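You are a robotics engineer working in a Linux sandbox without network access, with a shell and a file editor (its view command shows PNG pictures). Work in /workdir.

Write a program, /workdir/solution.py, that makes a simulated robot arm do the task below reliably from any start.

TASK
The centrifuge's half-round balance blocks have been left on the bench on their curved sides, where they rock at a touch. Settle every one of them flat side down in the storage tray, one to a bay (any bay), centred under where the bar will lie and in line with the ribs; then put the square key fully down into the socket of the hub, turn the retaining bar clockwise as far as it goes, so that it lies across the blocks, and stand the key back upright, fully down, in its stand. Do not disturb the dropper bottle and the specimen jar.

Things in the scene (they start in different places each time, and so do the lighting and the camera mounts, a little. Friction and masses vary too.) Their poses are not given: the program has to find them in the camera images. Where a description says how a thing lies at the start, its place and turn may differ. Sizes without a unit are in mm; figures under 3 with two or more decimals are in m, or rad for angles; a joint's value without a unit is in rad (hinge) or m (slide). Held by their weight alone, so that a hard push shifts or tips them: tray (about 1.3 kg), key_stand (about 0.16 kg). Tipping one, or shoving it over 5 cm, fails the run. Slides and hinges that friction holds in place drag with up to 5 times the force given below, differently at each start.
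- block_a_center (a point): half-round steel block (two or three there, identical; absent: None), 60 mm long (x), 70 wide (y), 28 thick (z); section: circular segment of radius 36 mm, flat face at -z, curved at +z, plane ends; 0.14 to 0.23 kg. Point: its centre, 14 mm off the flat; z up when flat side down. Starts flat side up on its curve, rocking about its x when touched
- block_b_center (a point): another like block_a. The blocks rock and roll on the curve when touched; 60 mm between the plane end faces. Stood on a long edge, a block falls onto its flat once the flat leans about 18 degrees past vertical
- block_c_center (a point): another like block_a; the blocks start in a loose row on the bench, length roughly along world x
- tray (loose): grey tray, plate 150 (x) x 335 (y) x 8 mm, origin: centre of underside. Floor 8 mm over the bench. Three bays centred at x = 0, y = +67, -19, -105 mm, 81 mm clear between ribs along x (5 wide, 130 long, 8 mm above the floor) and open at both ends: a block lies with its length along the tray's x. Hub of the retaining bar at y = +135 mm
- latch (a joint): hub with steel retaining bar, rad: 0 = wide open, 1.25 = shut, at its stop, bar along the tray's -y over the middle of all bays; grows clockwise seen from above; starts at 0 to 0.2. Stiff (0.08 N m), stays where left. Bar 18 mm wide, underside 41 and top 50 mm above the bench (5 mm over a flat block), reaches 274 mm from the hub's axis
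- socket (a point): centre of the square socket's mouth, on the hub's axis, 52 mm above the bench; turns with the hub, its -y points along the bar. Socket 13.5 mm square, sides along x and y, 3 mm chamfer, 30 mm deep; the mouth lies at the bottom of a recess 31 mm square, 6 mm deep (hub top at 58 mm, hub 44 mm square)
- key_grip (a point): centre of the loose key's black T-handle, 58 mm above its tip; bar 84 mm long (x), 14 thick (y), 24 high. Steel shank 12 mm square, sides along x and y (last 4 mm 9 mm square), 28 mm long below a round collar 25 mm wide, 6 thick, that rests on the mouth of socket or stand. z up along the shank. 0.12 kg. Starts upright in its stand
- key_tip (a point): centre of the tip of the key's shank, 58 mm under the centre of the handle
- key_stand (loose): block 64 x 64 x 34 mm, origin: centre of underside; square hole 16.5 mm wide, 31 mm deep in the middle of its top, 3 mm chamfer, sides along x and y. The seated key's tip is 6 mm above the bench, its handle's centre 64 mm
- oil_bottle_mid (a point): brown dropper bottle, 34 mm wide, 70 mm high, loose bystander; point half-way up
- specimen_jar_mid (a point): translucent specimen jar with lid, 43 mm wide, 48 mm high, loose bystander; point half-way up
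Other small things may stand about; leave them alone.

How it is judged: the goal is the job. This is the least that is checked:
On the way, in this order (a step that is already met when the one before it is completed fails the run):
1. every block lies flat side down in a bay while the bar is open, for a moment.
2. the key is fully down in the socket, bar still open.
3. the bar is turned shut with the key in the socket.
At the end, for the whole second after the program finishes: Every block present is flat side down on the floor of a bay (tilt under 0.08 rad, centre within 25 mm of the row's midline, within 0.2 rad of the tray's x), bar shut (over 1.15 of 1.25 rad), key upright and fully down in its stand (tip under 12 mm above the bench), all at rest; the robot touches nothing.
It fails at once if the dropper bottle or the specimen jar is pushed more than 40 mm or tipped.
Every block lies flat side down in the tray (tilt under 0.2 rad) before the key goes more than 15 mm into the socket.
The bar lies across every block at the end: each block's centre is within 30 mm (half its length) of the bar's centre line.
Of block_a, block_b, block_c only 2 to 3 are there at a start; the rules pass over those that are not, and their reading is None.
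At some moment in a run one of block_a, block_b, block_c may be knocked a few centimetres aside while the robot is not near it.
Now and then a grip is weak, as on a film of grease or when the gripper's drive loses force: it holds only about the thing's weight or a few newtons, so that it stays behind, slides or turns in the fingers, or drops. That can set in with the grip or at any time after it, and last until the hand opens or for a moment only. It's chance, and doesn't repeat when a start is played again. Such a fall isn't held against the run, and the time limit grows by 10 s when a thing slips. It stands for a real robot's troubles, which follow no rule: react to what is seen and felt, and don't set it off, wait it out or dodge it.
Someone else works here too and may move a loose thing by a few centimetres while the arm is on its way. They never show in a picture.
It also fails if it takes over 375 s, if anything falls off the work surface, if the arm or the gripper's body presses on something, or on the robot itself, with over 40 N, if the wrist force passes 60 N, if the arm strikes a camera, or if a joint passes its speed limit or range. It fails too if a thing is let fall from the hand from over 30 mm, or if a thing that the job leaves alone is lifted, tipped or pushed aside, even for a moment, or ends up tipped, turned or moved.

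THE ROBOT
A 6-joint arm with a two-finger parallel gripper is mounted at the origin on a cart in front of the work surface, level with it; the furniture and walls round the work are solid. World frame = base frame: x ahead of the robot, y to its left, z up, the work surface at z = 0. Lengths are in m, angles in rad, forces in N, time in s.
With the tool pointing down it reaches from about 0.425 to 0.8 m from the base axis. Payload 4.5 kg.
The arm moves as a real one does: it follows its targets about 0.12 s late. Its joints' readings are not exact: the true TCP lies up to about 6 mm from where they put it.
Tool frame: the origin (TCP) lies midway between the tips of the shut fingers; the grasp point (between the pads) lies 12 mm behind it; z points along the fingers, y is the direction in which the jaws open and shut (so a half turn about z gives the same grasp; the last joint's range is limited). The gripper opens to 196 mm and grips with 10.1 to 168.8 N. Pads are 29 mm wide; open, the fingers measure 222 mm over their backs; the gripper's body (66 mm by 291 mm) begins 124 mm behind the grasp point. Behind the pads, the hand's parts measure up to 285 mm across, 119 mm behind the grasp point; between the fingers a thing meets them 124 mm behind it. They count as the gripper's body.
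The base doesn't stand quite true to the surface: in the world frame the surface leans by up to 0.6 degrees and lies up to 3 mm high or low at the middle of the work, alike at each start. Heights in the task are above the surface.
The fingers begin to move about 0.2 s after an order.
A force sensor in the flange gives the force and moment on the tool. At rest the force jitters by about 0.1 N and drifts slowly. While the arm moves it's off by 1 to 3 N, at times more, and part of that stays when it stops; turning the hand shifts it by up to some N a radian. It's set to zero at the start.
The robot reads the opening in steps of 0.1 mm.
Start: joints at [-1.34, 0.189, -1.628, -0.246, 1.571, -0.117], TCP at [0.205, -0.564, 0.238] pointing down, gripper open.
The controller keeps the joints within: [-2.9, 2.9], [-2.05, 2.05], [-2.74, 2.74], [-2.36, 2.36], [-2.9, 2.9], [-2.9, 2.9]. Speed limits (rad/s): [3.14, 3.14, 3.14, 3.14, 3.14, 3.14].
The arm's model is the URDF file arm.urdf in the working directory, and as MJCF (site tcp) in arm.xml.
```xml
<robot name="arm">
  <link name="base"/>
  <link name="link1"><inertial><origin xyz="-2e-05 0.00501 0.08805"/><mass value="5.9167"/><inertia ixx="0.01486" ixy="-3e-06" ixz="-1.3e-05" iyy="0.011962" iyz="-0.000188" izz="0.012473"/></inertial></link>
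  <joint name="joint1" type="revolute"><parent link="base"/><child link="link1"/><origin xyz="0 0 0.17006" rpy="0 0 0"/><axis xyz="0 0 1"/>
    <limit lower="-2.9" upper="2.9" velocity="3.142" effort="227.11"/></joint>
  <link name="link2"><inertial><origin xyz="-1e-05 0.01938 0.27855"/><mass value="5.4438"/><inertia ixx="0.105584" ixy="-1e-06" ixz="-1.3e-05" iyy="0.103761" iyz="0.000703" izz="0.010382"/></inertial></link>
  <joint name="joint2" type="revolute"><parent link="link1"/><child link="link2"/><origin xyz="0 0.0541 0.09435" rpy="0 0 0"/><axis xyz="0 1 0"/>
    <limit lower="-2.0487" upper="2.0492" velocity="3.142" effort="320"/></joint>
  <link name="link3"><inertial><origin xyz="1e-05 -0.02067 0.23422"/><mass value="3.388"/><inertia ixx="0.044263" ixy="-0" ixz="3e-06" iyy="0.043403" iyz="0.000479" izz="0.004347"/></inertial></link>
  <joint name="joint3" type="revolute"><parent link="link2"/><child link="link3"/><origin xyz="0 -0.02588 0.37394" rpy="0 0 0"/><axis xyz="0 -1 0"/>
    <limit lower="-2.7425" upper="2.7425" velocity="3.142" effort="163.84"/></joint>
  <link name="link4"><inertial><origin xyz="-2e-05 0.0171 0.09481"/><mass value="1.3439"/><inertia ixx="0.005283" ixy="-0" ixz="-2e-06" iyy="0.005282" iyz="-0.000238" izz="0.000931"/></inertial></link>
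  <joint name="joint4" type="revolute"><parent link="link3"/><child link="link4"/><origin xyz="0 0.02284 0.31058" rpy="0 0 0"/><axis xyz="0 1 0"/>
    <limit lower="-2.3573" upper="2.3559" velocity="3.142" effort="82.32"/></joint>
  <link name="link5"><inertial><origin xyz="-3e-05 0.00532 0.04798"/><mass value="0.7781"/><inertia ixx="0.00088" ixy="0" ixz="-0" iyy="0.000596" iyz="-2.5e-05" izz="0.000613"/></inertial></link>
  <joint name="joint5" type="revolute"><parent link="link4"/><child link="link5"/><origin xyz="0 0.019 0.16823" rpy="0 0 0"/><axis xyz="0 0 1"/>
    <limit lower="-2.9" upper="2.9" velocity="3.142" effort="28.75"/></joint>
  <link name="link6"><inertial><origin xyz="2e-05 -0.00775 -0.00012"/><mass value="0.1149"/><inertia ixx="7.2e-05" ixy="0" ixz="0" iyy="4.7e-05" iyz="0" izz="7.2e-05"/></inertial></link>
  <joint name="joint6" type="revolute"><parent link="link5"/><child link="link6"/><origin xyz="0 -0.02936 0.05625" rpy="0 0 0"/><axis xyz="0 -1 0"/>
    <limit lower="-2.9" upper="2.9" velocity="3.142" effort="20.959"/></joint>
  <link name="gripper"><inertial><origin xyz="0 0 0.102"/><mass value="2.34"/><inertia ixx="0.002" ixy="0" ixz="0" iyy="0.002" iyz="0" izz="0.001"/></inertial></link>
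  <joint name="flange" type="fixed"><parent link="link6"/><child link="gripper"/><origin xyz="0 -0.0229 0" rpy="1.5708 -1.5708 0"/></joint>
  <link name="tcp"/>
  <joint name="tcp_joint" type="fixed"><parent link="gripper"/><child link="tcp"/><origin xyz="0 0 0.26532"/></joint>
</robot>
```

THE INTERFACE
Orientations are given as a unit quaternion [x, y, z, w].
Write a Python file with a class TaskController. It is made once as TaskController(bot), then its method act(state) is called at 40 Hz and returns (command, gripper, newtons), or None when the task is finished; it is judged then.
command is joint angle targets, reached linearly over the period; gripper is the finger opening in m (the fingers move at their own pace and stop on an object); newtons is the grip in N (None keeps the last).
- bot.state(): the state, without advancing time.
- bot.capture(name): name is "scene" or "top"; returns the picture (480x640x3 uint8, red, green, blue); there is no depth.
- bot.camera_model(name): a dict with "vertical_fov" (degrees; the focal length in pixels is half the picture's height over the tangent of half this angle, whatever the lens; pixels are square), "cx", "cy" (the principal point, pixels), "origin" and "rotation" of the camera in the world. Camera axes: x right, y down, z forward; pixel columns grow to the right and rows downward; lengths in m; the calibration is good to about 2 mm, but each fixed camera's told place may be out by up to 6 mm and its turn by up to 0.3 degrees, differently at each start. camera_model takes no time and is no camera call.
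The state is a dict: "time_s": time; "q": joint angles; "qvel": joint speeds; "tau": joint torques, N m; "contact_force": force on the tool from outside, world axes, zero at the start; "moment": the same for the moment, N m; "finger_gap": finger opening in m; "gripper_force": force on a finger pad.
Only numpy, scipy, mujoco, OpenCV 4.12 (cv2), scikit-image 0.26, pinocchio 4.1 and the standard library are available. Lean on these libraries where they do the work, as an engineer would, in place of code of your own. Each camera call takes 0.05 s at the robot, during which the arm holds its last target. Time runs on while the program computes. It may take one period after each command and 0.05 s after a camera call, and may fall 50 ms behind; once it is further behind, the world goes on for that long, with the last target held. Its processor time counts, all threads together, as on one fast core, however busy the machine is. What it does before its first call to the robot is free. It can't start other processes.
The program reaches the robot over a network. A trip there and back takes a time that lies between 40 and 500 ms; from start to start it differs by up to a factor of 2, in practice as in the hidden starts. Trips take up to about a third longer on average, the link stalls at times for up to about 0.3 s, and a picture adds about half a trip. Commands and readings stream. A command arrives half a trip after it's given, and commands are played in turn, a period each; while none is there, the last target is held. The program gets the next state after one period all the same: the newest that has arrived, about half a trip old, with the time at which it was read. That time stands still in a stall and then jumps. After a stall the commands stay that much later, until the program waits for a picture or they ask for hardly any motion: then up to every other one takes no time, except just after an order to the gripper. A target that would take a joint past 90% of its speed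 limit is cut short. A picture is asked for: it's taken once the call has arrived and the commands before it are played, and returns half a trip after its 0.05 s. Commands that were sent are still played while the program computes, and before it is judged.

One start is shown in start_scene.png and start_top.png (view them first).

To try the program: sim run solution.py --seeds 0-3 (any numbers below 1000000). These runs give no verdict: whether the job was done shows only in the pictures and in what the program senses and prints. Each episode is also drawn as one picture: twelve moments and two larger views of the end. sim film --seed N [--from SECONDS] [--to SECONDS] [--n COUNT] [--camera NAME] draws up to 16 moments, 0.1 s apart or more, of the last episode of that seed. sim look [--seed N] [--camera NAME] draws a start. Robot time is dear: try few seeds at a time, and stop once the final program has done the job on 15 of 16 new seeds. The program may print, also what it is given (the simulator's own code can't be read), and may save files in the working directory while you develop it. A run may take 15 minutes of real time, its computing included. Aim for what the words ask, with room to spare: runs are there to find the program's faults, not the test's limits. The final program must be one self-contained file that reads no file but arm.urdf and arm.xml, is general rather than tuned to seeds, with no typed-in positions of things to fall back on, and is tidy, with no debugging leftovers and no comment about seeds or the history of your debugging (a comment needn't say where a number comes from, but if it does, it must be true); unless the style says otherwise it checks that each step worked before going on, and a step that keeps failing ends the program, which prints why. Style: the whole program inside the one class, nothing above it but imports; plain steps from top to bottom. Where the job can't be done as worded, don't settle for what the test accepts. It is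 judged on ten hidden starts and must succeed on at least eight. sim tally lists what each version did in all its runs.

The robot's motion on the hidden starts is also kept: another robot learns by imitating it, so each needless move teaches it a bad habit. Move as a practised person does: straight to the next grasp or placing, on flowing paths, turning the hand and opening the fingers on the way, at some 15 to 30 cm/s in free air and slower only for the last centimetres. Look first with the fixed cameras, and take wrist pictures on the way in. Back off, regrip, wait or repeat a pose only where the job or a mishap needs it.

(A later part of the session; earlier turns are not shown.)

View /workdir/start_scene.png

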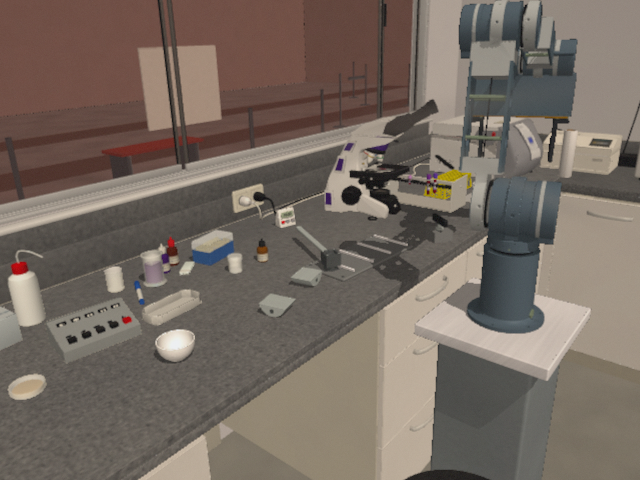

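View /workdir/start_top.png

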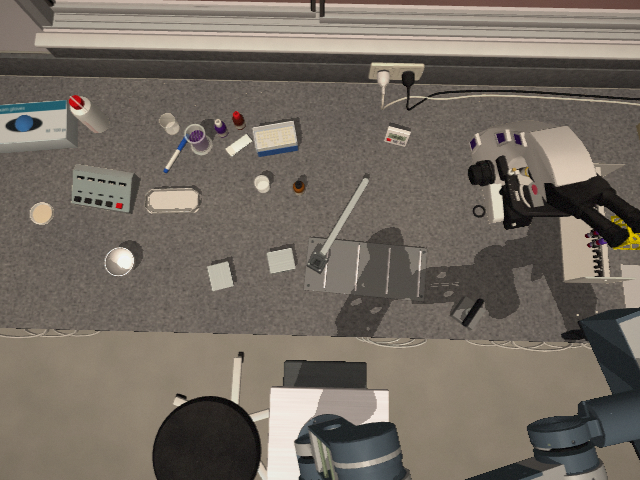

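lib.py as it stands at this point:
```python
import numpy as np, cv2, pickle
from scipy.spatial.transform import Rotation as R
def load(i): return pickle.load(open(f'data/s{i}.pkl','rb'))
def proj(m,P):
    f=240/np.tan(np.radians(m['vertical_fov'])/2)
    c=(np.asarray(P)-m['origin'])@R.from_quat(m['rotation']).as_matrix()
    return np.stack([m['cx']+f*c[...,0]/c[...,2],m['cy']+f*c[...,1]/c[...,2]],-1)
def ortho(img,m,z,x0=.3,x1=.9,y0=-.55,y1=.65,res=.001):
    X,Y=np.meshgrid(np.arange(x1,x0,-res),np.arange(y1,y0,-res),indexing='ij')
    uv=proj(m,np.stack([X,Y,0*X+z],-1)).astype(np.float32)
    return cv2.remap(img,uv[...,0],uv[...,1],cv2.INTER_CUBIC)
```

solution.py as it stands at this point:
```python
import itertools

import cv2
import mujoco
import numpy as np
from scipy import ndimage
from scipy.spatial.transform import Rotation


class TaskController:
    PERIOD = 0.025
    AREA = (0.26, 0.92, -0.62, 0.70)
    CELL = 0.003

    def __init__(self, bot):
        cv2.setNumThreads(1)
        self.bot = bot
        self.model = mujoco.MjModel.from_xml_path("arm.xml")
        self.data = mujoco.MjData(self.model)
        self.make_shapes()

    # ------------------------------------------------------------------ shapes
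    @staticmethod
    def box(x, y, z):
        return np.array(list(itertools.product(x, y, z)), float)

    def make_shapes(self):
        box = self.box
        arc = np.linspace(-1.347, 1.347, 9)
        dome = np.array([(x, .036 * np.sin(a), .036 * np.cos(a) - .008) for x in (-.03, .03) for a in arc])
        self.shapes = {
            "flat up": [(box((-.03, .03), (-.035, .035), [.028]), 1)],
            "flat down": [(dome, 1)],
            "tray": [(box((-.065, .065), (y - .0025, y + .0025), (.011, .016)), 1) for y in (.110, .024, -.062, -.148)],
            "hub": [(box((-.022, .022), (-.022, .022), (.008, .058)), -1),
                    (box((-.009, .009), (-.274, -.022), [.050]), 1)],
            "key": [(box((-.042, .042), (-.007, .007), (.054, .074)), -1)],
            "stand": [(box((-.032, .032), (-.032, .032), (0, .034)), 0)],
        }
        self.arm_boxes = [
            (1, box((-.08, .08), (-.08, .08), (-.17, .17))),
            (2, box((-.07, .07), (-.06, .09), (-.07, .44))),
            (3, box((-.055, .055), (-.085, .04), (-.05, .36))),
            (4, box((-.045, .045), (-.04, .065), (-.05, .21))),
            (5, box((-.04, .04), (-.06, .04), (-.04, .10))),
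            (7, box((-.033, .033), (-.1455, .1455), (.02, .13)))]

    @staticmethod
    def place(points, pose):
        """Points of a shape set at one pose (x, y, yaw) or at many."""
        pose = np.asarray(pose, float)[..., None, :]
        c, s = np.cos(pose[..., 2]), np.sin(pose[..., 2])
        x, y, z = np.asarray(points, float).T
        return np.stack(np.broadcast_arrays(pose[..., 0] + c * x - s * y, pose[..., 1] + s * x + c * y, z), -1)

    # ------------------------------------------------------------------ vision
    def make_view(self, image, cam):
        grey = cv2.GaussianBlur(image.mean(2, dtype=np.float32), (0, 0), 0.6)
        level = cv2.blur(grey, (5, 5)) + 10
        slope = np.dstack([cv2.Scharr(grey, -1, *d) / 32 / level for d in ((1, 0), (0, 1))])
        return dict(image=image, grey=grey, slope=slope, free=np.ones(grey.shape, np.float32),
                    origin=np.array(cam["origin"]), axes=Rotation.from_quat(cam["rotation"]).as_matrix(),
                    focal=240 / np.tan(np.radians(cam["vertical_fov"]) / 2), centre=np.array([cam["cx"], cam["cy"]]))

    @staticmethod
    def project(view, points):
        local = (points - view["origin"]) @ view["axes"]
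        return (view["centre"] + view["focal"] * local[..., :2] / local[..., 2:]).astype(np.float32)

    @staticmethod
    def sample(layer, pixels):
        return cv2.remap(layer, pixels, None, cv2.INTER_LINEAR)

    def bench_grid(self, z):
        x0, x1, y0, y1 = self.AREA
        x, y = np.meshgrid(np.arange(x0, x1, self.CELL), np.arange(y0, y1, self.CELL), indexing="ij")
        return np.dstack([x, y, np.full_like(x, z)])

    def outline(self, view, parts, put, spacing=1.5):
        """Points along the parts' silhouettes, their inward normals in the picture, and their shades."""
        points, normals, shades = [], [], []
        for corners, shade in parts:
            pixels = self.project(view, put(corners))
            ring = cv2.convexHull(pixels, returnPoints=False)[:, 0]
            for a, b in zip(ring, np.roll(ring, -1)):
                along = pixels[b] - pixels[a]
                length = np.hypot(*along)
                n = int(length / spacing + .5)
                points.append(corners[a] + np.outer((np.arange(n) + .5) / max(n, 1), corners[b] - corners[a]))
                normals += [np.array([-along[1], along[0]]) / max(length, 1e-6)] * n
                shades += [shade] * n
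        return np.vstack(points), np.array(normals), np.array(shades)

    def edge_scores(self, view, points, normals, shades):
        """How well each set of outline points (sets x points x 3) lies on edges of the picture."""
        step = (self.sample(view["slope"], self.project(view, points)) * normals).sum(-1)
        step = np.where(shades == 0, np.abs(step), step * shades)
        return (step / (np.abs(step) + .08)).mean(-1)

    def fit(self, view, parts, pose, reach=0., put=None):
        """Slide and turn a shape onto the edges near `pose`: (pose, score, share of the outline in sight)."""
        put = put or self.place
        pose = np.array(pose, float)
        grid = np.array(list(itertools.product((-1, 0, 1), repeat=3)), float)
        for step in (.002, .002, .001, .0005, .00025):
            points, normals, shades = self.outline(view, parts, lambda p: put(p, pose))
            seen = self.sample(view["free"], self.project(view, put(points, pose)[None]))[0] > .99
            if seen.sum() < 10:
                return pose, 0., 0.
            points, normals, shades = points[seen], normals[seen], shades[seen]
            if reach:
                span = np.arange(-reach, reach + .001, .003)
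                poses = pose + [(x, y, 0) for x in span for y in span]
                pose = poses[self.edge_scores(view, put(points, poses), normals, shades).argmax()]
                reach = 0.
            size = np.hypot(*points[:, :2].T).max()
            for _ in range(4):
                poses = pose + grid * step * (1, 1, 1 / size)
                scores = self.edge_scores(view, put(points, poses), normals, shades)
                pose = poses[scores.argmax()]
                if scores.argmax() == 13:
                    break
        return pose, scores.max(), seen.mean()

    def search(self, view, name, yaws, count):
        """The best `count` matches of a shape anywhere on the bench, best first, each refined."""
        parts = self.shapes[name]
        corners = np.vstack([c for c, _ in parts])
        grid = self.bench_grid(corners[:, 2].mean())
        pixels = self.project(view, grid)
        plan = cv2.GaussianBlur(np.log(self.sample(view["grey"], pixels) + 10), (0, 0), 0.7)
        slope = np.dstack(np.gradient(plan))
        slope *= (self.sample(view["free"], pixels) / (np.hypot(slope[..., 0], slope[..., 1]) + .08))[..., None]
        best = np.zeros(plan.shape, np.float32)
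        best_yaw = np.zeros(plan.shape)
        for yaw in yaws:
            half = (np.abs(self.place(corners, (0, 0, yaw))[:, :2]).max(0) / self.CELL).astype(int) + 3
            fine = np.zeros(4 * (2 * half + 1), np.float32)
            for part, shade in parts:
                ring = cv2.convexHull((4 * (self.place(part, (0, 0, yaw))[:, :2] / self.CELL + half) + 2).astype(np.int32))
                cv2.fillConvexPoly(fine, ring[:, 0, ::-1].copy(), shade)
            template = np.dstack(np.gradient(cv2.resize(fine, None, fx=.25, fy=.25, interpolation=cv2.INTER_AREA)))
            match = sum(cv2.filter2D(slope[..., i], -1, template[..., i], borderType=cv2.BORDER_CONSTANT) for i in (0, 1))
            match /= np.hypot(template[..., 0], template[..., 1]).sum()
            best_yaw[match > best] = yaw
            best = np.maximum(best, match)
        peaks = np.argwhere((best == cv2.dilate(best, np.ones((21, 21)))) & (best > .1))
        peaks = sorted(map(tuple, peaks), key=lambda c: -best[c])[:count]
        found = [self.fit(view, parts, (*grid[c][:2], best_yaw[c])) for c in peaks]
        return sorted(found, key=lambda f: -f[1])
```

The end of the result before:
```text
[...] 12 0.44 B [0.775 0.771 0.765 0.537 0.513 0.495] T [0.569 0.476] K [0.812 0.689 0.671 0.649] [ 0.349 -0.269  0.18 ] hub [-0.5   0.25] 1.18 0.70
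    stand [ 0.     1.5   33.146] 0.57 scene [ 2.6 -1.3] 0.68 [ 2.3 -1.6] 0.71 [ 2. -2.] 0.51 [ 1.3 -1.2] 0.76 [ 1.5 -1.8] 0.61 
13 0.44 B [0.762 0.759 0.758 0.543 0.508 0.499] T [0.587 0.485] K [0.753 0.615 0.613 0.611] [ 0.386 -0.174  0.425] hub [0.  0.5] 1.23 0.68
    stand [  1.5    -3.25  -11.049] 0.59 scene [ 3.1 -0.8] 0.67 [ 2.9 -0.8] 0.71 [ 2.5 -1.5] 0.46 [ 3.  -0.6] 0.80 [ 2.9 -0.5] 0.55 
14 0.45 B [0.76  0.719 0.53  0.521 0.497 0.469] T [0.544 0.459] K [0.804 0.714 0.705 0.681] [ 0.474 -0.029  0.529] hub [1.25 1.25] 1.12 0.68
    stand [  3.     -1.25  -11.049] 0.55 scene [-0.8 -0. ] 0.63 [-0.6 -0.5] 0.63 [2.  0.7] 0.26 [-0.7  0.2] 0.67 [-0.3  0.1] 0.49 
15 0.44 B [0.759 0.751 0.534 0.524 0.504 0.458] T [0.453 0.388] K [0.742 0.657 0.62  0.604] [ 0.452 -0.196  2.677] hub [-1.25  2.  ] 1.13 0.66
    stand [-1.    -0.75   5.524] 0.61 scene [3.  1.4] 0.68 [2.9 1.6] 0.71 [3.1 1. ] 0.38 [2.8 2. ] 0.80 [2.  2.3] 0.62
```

```bash
cd /workdir; python3 - <<'E'
s=open('solution.py').read()
s=s.replace("reach=0., put=None):","reach=0.):").replace("        put = put or self.place\n","").replace("parts, lambda p: put(p, pose))","parts, pose)").replace("parts, put, spacing","parts, pose, spacing").replace("put(corners))","self.place(corners, pose))").replace("put(points,","self.place(points,")
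s=s.replace("AREA = (0.26, 0.92, -0.62, 0.70)","AREA = (0.29, 0.92, -0.62, 0.70)\n    LIMITS = np.array([2.9, 2.05, 2.74, 2.36, 2.9, 2.9]) - 0.08\n    UP = np.array([0., 0., 1.])\n    BAYS = (-.105, -.019, .066)\n\n    class Mishap(Exception):\n        pass")
s=s.replace('''        self.make_shapes()
''','''        self.make_shapes()
        self.state = bot.state()
        self.q, self.gap, self.force = np.array(self.state["q"]), .196, 30.
        self.offset = np.zeros(3)
        self.script = self.job()

    def act(self, state):
        self.state = state
        if next(self.script, "done") == "done":
            return None
        return self.q, self.gap, self.force

    def job(self):
        top = self.look("top")
        self.blocks = [f[0] for f in self.search(top, "flat up", np.radians(np.arange(0, 180, 10)), 4) if f[1] > .65]
        self.tray = self.search(top, "tray", np.radians(np.arange(-30, 31, 3)), 1)[0][0]
        self.key = self.search(top, "key", np.radians(np.arange(0, 180, 10)), 3)[0][0]
        h = self.place([[0, .135, 0]], self.tray)[0]
        self.hub = max((self.fit(top, self.shapes['hub'], (h[0], h[1], self.tray[2] + a)) for a in np.arange(1.0, 1.3, .04)), key=lambda f: f[1])[0]
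        self.map_clutter(top)
        self.blocks.sort(key=lambda b: b[1])
        self.look("scene")
        for i in range(len(self.blocks)):
            block = self.blocks.pop(0)
            block = yield from self.turn_over(block)
            yield from self.shelve(block, self.BAYS[i])
        key = self.key
        goal = self.nearest_grasp([*key[:2], .10], key[2] + np.pi / 2, np.pi)
        yield from self.glide(self.route(goal), gap=.05)
        self.look("top"), self.look("scene")

    def turn_over(self, block):
        plan = self.plan_flip(block)
        print({k: np.round(v, 3) for k, v in plan.items()})
        yield from self.glide(self.route(plan["hover"]), gap=.10)
        top = self.look("top"); self.look("scene")
        yield from self.glide(self.line(*self.tcp(plan["pick"])), speed=.10)
        yield from self.grip(.060, 30)
        p, turn = self.tcp(plan["land"])
        end = self.tcp(plan["rest"])[0]
        yield from self.glide(self.route(plan["land"], held=True))
        self.force = 10.1
        yield from self.glide(self.line(end, turn), speed=.04)
        yield from self.release(.10)
        yield from self.wait(.3)
        top = self.look("top"); self.look("scene")
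        got = self.fit(top, self.shapes["flat down"], plan["site"], .02)
        print("flipped", got, plan["site"])
        return got[0]

    def shelve(self, block, bay):
        goal = self.nearest_grasp([*block[:2], .010], block[2], np.pi)
        yield from self.glide(self.line(*self.tcp(goal)), speed=.1)
        yield from self.grip(.060, 30)
        spot = self.place([[0, bay, .018]], self.tray)[0]
        goal = self.nearest_grasp(spot + .03 * self.UP, self.tray[2], np.pi)
        yield from self.glide(self.route(goal, held=True))
        top = self.look("top"); self.look("scene")
        turn = self.tcp(goal)[1]
        self.force = 10.1
        yield from self.glide(self.line(spot + .012 * self.UP, turn), speed=.08)
        yield from self.glide(self.line(spot - .003 * self.UP, turn), speed=.015)
        yield from self.release(.085)
        self.placed.append(np.array([*spot[:2], self.tray[2]]))

    placed = []

    # ------------------------------------------------------------------ planning
    def map_clutter(self, view):
        plan = self.sample(view["image"], self.project(view, self.bench_grid(.02))).astype(np.float32)
        plan = cv2.GaussianBlur(plan, (0, 0), .8) + 5
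        ratio = np.log(plan / np.median(plan[::4, ::4].reshape(-1, 3), 0))
        level = ratio.mean(2)
        odd = (level > .27) | (level < -1.0) | (np.ptp(ratio, axis=2) > .3)
        known = self.height_map(np.zeros(odd.shape, np.float32), self.blocks) > 0
        odd &= ~ndimage.binary_dilation(known, iterations=5)
        labels, _ = ndimage.label(ndimage.binary_closing(odd, iterations=2) | odd)
        area = np.bincount(labels.ravel()) * self.CELL ** 2
        height = np.select([area > .02, area > 6e-5], [.35, .075])
        height[0] = 0
        self.clutter = height[labels].astype(np.float32)

    def height_map(self, base, blocks):
        box = self.box
        solids = [(box((-.075, .075), (-.1675, .1675), [.008]), self.tray)]
        solids += [(c, self.tray) for c, _ in self.shapes["tray"]] + [(c, self.hub) for c, _ in self.shapes["hub"]]
        solids += [(self.shapes["stand"][0][0], self.key), (self.shapes["key"][0][0], self.key)]
        solids += [(box((-.03, .03), (-.035, .035), [.036]), b) for b in blocks]
        heights = np.zeros_like(base)
        for corners, pose in sorted(solids, key=lambda s: s[0][:, 2].max()):
            ring = cv2.convexHull(self.cells(self.place(corners, pose))[:, ::-1].astype(np.int32))
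            cv2.fillConvexPoly(heights, ring, corners[:, 2].max())
        return np.maximum(base, heights)

    def cells(self, points):
        return np.rint((points[..., :2] - (self.AREA[0], self.AREA[2])) / self.CELL).astype(int)

    def obstacles(self):
        heights = self.height_map(self.clutter, self.blocks + self.placed)
        return np.pad(cv2.dilate(heights, cv2.getStructuringElement(cv2.MORPH_ELLIPSE, (7, 7))), 1)

    def hand_points(self, gap, held=False):
        box, span = self.box, np.linspace
        tips = (-gap / 2 - .013, -gap / 2, gap / 2, gap / 2 + .013)
        points = [box((-.0145, .0145), tips, -span(0, .12, 9)),
                  box((-.033, 0, .033), span(-.146, .146, 17), (-.131, -.16, -.19, -.24)),
                  box((-.05, .05), (-.05, 0, .05), (-.27, -.35))]
        if held:
            points.append(box((-.035, 0, .035), (-.03, .03), (-.02, .01)))
        return np.vstack(points)

    def clearance(self, heights, points, tip, turn):
        world = points @ np.swapaxes(turn, -1, -2) + (tip + self.offset)[..., None, :]
        cell = np.clip(self.cells(world) + 1, 0, np.array(heights.shape) - 1)
        return (world[..., 2] - heights[cell[..., 0], cell[..., 1]]).min(-1)

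    def plan_flip(self, block):
        heights = self.obstacles()
        open_hand, shut_hand = self.hand_points(.10), self.hand_points(.06)
        centre = np.array([*block[:2], 0.])
        picks = []
        for side in (0, np.pi):
            for tilt in np.radians([55, 48, 42, 36]):
                turn = self.hand(block[2] + side, tilt)
                lean = self.lean(block[2] + side)
                tip = centre + lean * (.004 - .012 * np.sin(tilt)) + self.UP * (.007 + .0145 * np.sin(tilt))
                if self.clearance(heights, open_hand, tip, turn) < .005:
                    continue
                q = self.solve(tip, turn)
                if self.safe(q):
                    picks.append((block[2] + side, tilt, tip, turn))
                    break
        options = []
        bay = self.tray[:2]
        sites = [centre + (x, y, 0) for x in np.arange(-.12, .13, .04) for y in np.arange(-.16, .17, .04)]
        sites = np.array([s for s in sites if .45 < np.hypot(*s[:2]) < .68 and s[0] > .38])
        floor = self.box(np.linspace(-.06, .06, 7), np.linspace(-.055, .055, 7), [.001])
        for yaw1, tilt1, tip1, turn1 in picks:
            tilt2 = min(np.radians(120) - tilt1, np.radians(68))
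            for yaw2 in np.radians(np.arange(0, 360, 20)) + yaw1:
                lean = self.lean(yaw2)
                turn2 = self.hand(yaw2, tilt2)
                rest = sites - lean * (.007 + .012 * np.sin(tilt2)) + self.UP * (.007 + .0145 * np.sin(tilt2))
                free = (self.clearance(heights, open_hand, rest, turn2) > .005) & \\
                       (self.clearance(heights, floor, sites, Rotation.from_euler("z", yaw2).as_matrix()) > 0)
                for site, tip2 in zip(sites[free], rest[free]):
                    bearing = np.arctan2(site[1], site[0])
                    cost = np.linalg.norm(site - centre) + np.linalg.norm(site[:2] - bay) * .7 \\
                        + .3 * abs(np.sin(yaw2 - bearing)) + .05 * abs(self.wrap(yaw2 - yaw1 - np.pi)) \\
                        + .5 * (np.radians(120) - tilt1 - tilt2) + .05 * np.sin(yaw1 + np.pi / 2)
                    options.append((cost, tip1, turn1, tip2, turn2, lean, site, yaw2, tilt1, tilt2))
        options.sort(key=lambda o: o[0])
        half = np.diag([-1., -1., 1.])
        for cost, tip1, turn1, tip2, turn2, lean, site, yaw2, tilt1, tilt2 in options[:200]:
            best = None
            for a, b in ((turn1, turn2 @ half), (turn1 @ half, turn2)):
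                pick, rest = self.solve(tip1, a), self.solve(tip2, b)
                if self.safe(pick) and self.safe(rest) and max(abs(pick[5]), abs(rest[5])) < self.LIMITS[5] - .1:
                    spin = abs(pick[5] - self.q[5]) + abs(pick[5] - rest[5])
                    if best is None or spin < best[0]:
                        best = spin, pick, rest, a, b
            if best:
                _, pick, rest, a, b = best
                hover = self.solve(tip1 + .045 * self.UP - .02 * a[:, 2], a, pick)
                land = self.solve(tip2 - .025 * lean + .024 * self.UP, b, rest)
                if self.safe(hover) and self.safe(land):
                    return dict(hover=hover, pick=pick, land=land, rest=rest, site=np.array([*site[:2], yaw2]), tilts=np.degrees([tilt1, tilt2]))
        raise self.Mishap("no room to turn a block over")

    # ------------------------------------------------------------------ kinematics
    @staticmethod
    def wrap(angle, period=2 * np.pi):
        return (angle + period / 2) % period - period / 2

    @staticmethod
    def lean(yaw):
        return np.array([-np.sin(yaw), np.cos(yaw), 0.])

    def hand(self, yaw, tilt=0.):
        """Hand with its jaws along the heading `yaw`, leaning by `tilt` to the left of that heading."""
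        jaws = np.array([np.cos(yaw), np.sin(yaw), 0.])
        fingers = -self.lean(yaw) * np.sin(tilt) - self.UP * np.cos(tilt)
        return np.column_stack([np.cross(jaws, fingers), jaws, fingers])

    def tcp(self, q):
        self.data.qpos[:] = q
        mujoco.mj_kinematics(self.model, self.data)
        return self.data.site_xpos[0].copy(), self.data.site_xmat[0].reshape(3, 3).copy()

    def solve(self, tip, turn, seed=None):
        q = np.array(seed if seed is not None else [np.arctan2(tip[1], tip[0]), .3, -1.9, -.5, np.pi / 2, 0.])
        if seed is None:
            local = self.tcp(q)[1].T @ turn
            q[5] = np.arctan2(local[1, 0] - local[0, 1], local[0, 0] + local[1, 1])
        jacobian, quat, error = np.zeros((6, 6)), np.zeros(4), np.zeros(6)
        for _ in range(25):
            at, now = self.tcp(q)
            error[:3] = tip - at
            mujoco.mju_mat2Quat(quat, (turn @ now.T).ravel())
            mujoco.mju_quat2Vel(error[3:], quat, 1.)
            if np.abs(error).max() < 2e-5:
                if seed is None:
                    q[5] = self.wrap(q[5])
                return q
            mujoco.mj_comPos(self.model, self.data)
            mujoco.mj_jacSite(self.model, self.data, jacobian[:3], jacobian[3:], 0)
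            step = np.linalg.solve(jacobian.T @ jacobian + 1e-5 * np.eye(6), jacobian.T @ error)
            q = q + step * min(1., .5 / np.abs(step).max())
        return None

    def safe(self, q):
        if q is None or (np.abs(q[:5]) > self.LIMITS[:5]).any() or np.sin(q[4]) < .3 or q[2] > -.45:
            return False
        self.tcp(q)
        return self.data.xpos[4:6, 2].min() > .135 and np.hypot(*self.data.xpos[4, :2]) > .19

    def nearest_grasp(self, tip, yaw, period):
        options = [self.solve(np.array(tip), self.hand(a)) for a in yaw + np.arange(0, 6.2, period)]
        options = [q for q in options if q is not None and abs(q[5]) < self.LIMITS[5]]
        return min(options, key=lambda q: abs(q[5] - self.q[5]))

    # ------------------------------------------------------------------ motion
    def line(self, tip, turn, start=None):
        path = [self.q if start is None else start]
        at, now = self.tcp(path[0])
        swing = Rotation.from_matrix(turn @ now.T).as_rotvec()
        count = int(np.linalg.norm(tip - at) / .01 + np.linalg.norm(swing) / .1) + 1
        for u in np.linspace(0, 1, count + 1)[1:]:
            path.append(self.solve(at + u * (tip - at), Rotation.from_rotvec(u * swing).as_matrix() @ now, path[-1]))
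        return path

    def route(self, goal, held=False):
        heights = self.obstacles()
        points = self.hand_points(.06 if held else .10, held)
        start, end = self.tcp(self.q)[0], self.tcp(goal)[0]
        u = np.linspace(0, 1, 31)[:, None]
        blend = u * u * (3 - 2 * u)
        seeds = self.q + blend * (goal - self.q)
        turns = np.array([self.tcp(q)[1] for q in seeds])
        ends = self.clearance(heights, points, np.array([start, end]), turns[[0, -1]])
        along = np.linalg.norm(end - start) + .1 * np.abs(goal - self.q).max()
        wanted = np.minimum(.025, np.minimum(ends[0] - .002 + .2 * along * blend[:, 0], ends[1] - .002 + .2 * along * (1 - blend[:, 0])))
        best = None
        for lift in np.arange(.02, .36, .02):
            rise = np.maximum(min(start[2], end[2]) + lift - np.array([start[2], end[2]]), (-.03, .02))
            tips = start + blend * (end - start) + self.UP * 3 * u * (1 - u) * ((1 - u) * rise[0] + u * rise[1])
            short = (wanted - self.clearance(heights, points, tips, turns)).max()
            if best is None or short < best[0] - .002:
                best = short, tips
            if short <= 0:
                break
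        print("route lift %.2f short %.3f" % (lift, best[0]))
        path = [self.solve(*step) for step in zip(best[1], turns, seeds)]
        if any(q is None for q in path):
            raise self.Mishap("no path")
        return path

    def glide(self, path, speed=.27, gap=None):
        path = np.array(path)
        tips = np.array([self.tcp(q)[0] for q in path])
        times = np.maximum(np.linalg.norm(np.diff(tips, axis=0), axis=1) / speed,
                           (np.abs(np.diff(path, axis=0)) / (1.1, 1.1, 1.3, 1.5, 1.5, 1.9)).max(1))
        times = np.r_[0, np.cumsum(times + 1e-6)]
        window = np.hanning(int(np.clip(6 + 14 * times[-1], 7, 22)))[1:-1]
        ticks = np.arange(1 - len(window), times[-1] / self.PERIOD + len(window)) * self.PERIOD
        steps = np.column_stack([np.convolve(np.interp(ticks, times, joint), window / window.sum(), "valid") for joint in path.T])
        for i, self.q in enumerate(steps[1:]):
            if gap is not None and i > len(steps) // 4:
                self.gap = gap
            yield

    def wait(self, seconds):
        for _ in range(int(seconds / self.PERIOD)):
            yield

    def grip(self, width, force):
        self.gap, self.force = width - .012, force
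        for _ in range(80):
            yield
            if self.state["gripper_force"] > .7 * force and self.state["finger_gap"] < width + .003:
                break

    def release(self, gap):
        held = self.state["finger_gap"]
        self.gap = gap
        for _ in range(60):
            yield
            if self.state["finger_gap"] > held + .004:
                break

    def look(self, name):
        return self.make_view(self.bot.capture(name), self.bot.camera_model(name))
''')
open('solution.py','w').write(s)
E
cat > mkdev.py <<'E'
s=open('solution.py').read().replace('class TaskController:','class Base:',1)
s+='''
import pickle, os
class Spy:
    def __init__(s,bot): s.b=bot; s.f=None; s.c=None; s.n=0
    def put(s,*r):
        if s.f is None:
            name='runs/r%d.log'%int(s.b.camera_model('top')['origin'][0]*1e8); s.f=open(name,'wb'); print('LOG',name)
        pickle.dump(r,s.f); s.f.flush()
    def state(s): return s.b.state()
    def camera_model(s,n): return s.b.camera_model(n)
    def capture(s,n):
        im=s.b.capture(n); st=s.b.state(); s.put('pic',n,im,s.b.camera_model(n),st,s.c.q.copy(),s.c.gap); s.n+=1; return im
_print=print
_spy=[None]
def print(*a):
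    c=_spy[0].c
    _print('%.1f p%d'%(c.state['time_s'] if c and hasattr(c,'state') else 0,_spy[0].n),*a)
np.set_printoptions(precision=4,suppress=True,linewidth=200)
class TaskController(Base):
    def __init__(s,bot):
        spy=Spy(bot); spy.c=s; _spy[0]=spy; super().__init__(spy)
    def act(s,st):
        r=super().act(st); s.bot.put('st',st,r); return r
'''
import sys
if len(sys.argv)>1: s+=open(sys.argv[1]).read()
open('dev.py','w').write(s)
E
cat > go.sh <<'E'
#!/bin/bash
mkdir -p runs; python3 mkdev.py $2; sim run dev.py --seeds $1 > out.txt 2>&1
awk '/^seed [0-9]+:/{s=$2; gsub(":","",s)} /LOG/{system("mv " $4 " runs/s" s ".log")}' out.txt; grep -v LOG out.txt
E
chmod +x go.sh
cat > off.py <<'E'
# offline: ideal arm, static pictures
from lib import *; import sys,time
from solution import TaskController as T
np.set_printoptions(precision=3,suppress=True,linewidth=200)
class B:
    def __init__(s,i): s.d=load(i)
    def state(s): return dict(s.d['st'])
    def capture(s,n): return s.d[n]
    def camera_model(s,n): return s.d[n+'_m']
if __name__=='__main__':
  ims=[]
  for i in range(16):
    b=B(i); t=T(b); st=b.state(); n=0; mx=0
    try:
      while 1:
        t0=time.time(); r=t.act(st); dt=time.time()-t0; n+=1
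        if dt>.1: print('  slow',n,dt)
        if n==1: ims.append(np.clip(t.obstacles()[::-1,::-1]*2500,0,255))
        if r is None: break
        st['q']=r[0]; st['finger_gap']=max(r[1],.06); st['gripper_force']=30
    except Exception as e: print('ERR',repr(e))
    print('seed',i,n/40)
  cv2.imwrite('o0.png',np.vstack([np.hstack(ims[j:j+4]) for j in range(0,16,4)]))
E
python3 off.py | sed -e "s/'hover.*'site/site/" | grep -v flipped | head -150
```

View /workdir/o0.png

```text
{site': array([0.523, 0.231, 6.671]), 'tilts': array([55., 65.])}
route lift 0.02 short -0.038
  slow 1 0.5107812881469727
route lift 0.06 short -0.002
route lift 0.06 short -0.002
{site': array([0.406, 0.373, 7.206]), 'tilts': array([48., 68.])}
route lift 0.12 short -0.002
route lift 0.10 short -0.002
route lift 0.04 short -0.002
route lift 0.08 short -0.002
seed 0 28.025
ERR Mishap('no room to turn a block over')
seed 1 0.0
{site': array([0.524, 0.156, 6.61 ]), 'tilts': array([55., 65.])}
route lift 0.02 short -0.038
  slow 1 0.5037980079650879
route lift 0.06 short -0.002
route lift 0.02 short -0.002
{site': array([0.534, 0.325, 6.818]), 'tilts': array([55., 65.])}
route lift 0.02 short -0.002
route lift 0.06 short -0.002
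route lift 0.14 short -0.002
route lift 0.12 short -0.002
seed 2 28.675
{site': array([0.523, 0.139, 6.593]), 'tilts': array([48., 68.])}
route lift 0.02 short -0.025
  slow 1 0.503309965133667
route lift 0.10 short -0.002
route lift 0.12 short -0.002
{site': array([0.455, 0.206, 9.835]), 'tilts': array([55., 65.])}
route lift 0.12 short -0.002
route lift 0.10 short -0.002
route lift 0.12 short -0.002
route lift 0.02 short -0.002
seed 3 27.075
{site': array([0.456, 0.085, 6.328]), 'tilts': array([48., 68.])}
route lift 0.04 short -0.008
  slow 1 0.5073549747467041
route lift 0.06 short -0.002
route lift 0.16 short -0.002
{site': array([0.576, 0.075, 6.486]), 'tilts': array([48., 68.])}
route lift 0.08 short -0.002
route lift 0.04 short -0.002
route lift 0.12 short -0.002
{site': array([0.488, 0.175, 6.621]), 'tilts': array([48., 68.])}
route lift 0.12 short -0.002
route lift 0.10 short -0.002
route lift 0.10 short -0.002
route lift 0.06 short -0.002
seed 4 37.6
{site': array([0.563, 0.166, 6.694]), 'tilts': array([48., 68.])}
route lift 0.02 short -0.033
  slow 1 0.5097658634185791
route lift 0.06 short -0.002
route lift 0.12 short -0.002
{site': array([0.463, 0.099, 6.48 ]), 'tilts': array([48., 68.])}
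route lift 0.04 short -0.001
route lift 0.06 short -0.002
route lift 0.12 short -0.002
route lift 0.06 short -0.001
seed 5 26.125
ERR Mishap('no room to turn a block over')
seed 6 0.0
{site': array([0.586, 0.12 , 6.441]), 'tilts': array([55., 65.])}
route lift 0.02 short -0.016
  slow 1 0.49523329734802246
route lift 0.08 short -0.001
route lift 0.14 short -0.002
{site': array([0.566, 0.134, 6.502]), 'tilts': array([42., 68.])}
route lift 0.08 short -0.002
route lift 0.06 short -0.002
route lift 0.12 short -0.002
route lift 0.04 short -0.001
seed 7 26.8
{site': array([0.516, 0.096, 6.474]), 'tilts': array([48., 68.])}
route lift 0.02 short -0.040
  slow 1 0.5266385078430176
route lift 0.14 short -0.002
route lift 0.14 short -0.002
{site': array([0.412, 0.204, 3.48 ]), 'tilts': array([55., 65.])}
route lift 0.12 short -0.002
route lift 0.06 short -0.002
route lift 0.12 short -0.002
route lift 0.08 short -0.002
seed 8 27.775
{site': array([0.527, 0.06 , 6.407]), 'tilts': array([55., 65.])}
route lift 0.02 short -0.015
  slow 1 0.5043249130249023
route lift 0.08 short -0.002
route lift 0.24 short -0.001
{site': array([0.477, 0.192, 6.705]), 'tilts': array([55., 65.])}
route lift 0.10 short -0.002
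route lift 0.06 short -0.002
route lift 0.12 short -0.002
{site': array([0.535, 0.245, 6.699]), 'tilts': array([48., 68.])}
route lift 0.08 short -0.002
route lift 0.12 short -0.002
route lift 0.10 short -0.002
route lift 0.04 short -0.001
seed 9 39.1
ERR Mishap('no room to turn a block over')
seed 10 0.0
{site': array([0.475, 0.166, 9.746]), 'tilts': array([55., 65.])}
route lift 0.02 short -0.034
  slow 1 0.5136322975158691
route lift 0.10 short -0.002
route lift 0.12 short -0.002
{site': array([0.518, 0.191, 6.66 ]), 'tilts': array([55., 65.])}
route lift 0.08 short -0.000
route lift 0.06 short -0.002
route lift 0.12 short -0.002
route lift 0.02 short -0.002
seed 11 28.3
{site': array([0.52 , 0.166, 6.801]), 'tilts': array([48., 68.])}
route lift 0.02 short -0.038
  slow 1 0.5044124126434326
route lift 0.06 short -0.002
route lift 0.12 short -0.002
{site': array([0.47 , 0.26 , 6.796]), 'tilts': array([55., 65.])}
route lift 0.12 short -0.002
route lift 0.08 short -0.002
route lift 0.12 short -0.002
{site': array([0.507, 0.269, 6.694]), 'tilts': array([55., 65.])}
route lift 0.10 short -0.002
route lift 0.06 short -0.002
route lift 0.10 short -0.002
route lift 0.10 short -0.002
seed 12 39.15
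{site': array([0.553, 0.094, 6.419]), 'tilts': array([36., 68.])}
route lift 0.02 short -0.018
  slow 1 0.4930276870727539
route lift 0.08 short -0.001
route lift 0.12 short -0.002
{site': array([0.536, 0.143, 6.53 ]), 'tilts': array([55., 65.])}
route lift 0.10 short -0.002
route lift 0.06 short -0.002
route lift 0.12 short -0.002
{site': array([0.514, 0.292, 6.683]), 'tilts': array([42., 68.])}
route lift 0.10 short -0.002
route lift 0.08 short -0.002
route lift 0.12 short -0.002
route lift 0.02 short -0.002
seed 13 39.0
{site': array([0.475, 0.08 , 6.469]), 'tilts': array([48., 68.])}
route lift 0.02 short -0.014
  slow 1 0.49461889266967773
route lift 0.08 short -0.002
route lift 0.18 short -0.002
{site': array([0.476, 0.191, 9.712]), 'tilts': array([55., 65.])}
route lift 0.14 short -0.002
Traceback (most recent call last):
  File "/workdir/off.py", line 23, in <module>
    cv2.imwrite('o0.png',np.vstack([np.hstack(ims[j:j+4]) for j in range(0,16,4)]))
                         ~~~~~~~~~^^^^^^^^^^^^^^^^^^^^^^^^^^^^^^^^^^^^^^^^^^^^^^^^
ValueError: all the input array dimensions except for the concatenation axis must match exactly, but along dimension 1, the array at index 0 has size 1768 and the array at index 3 has size 442
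```

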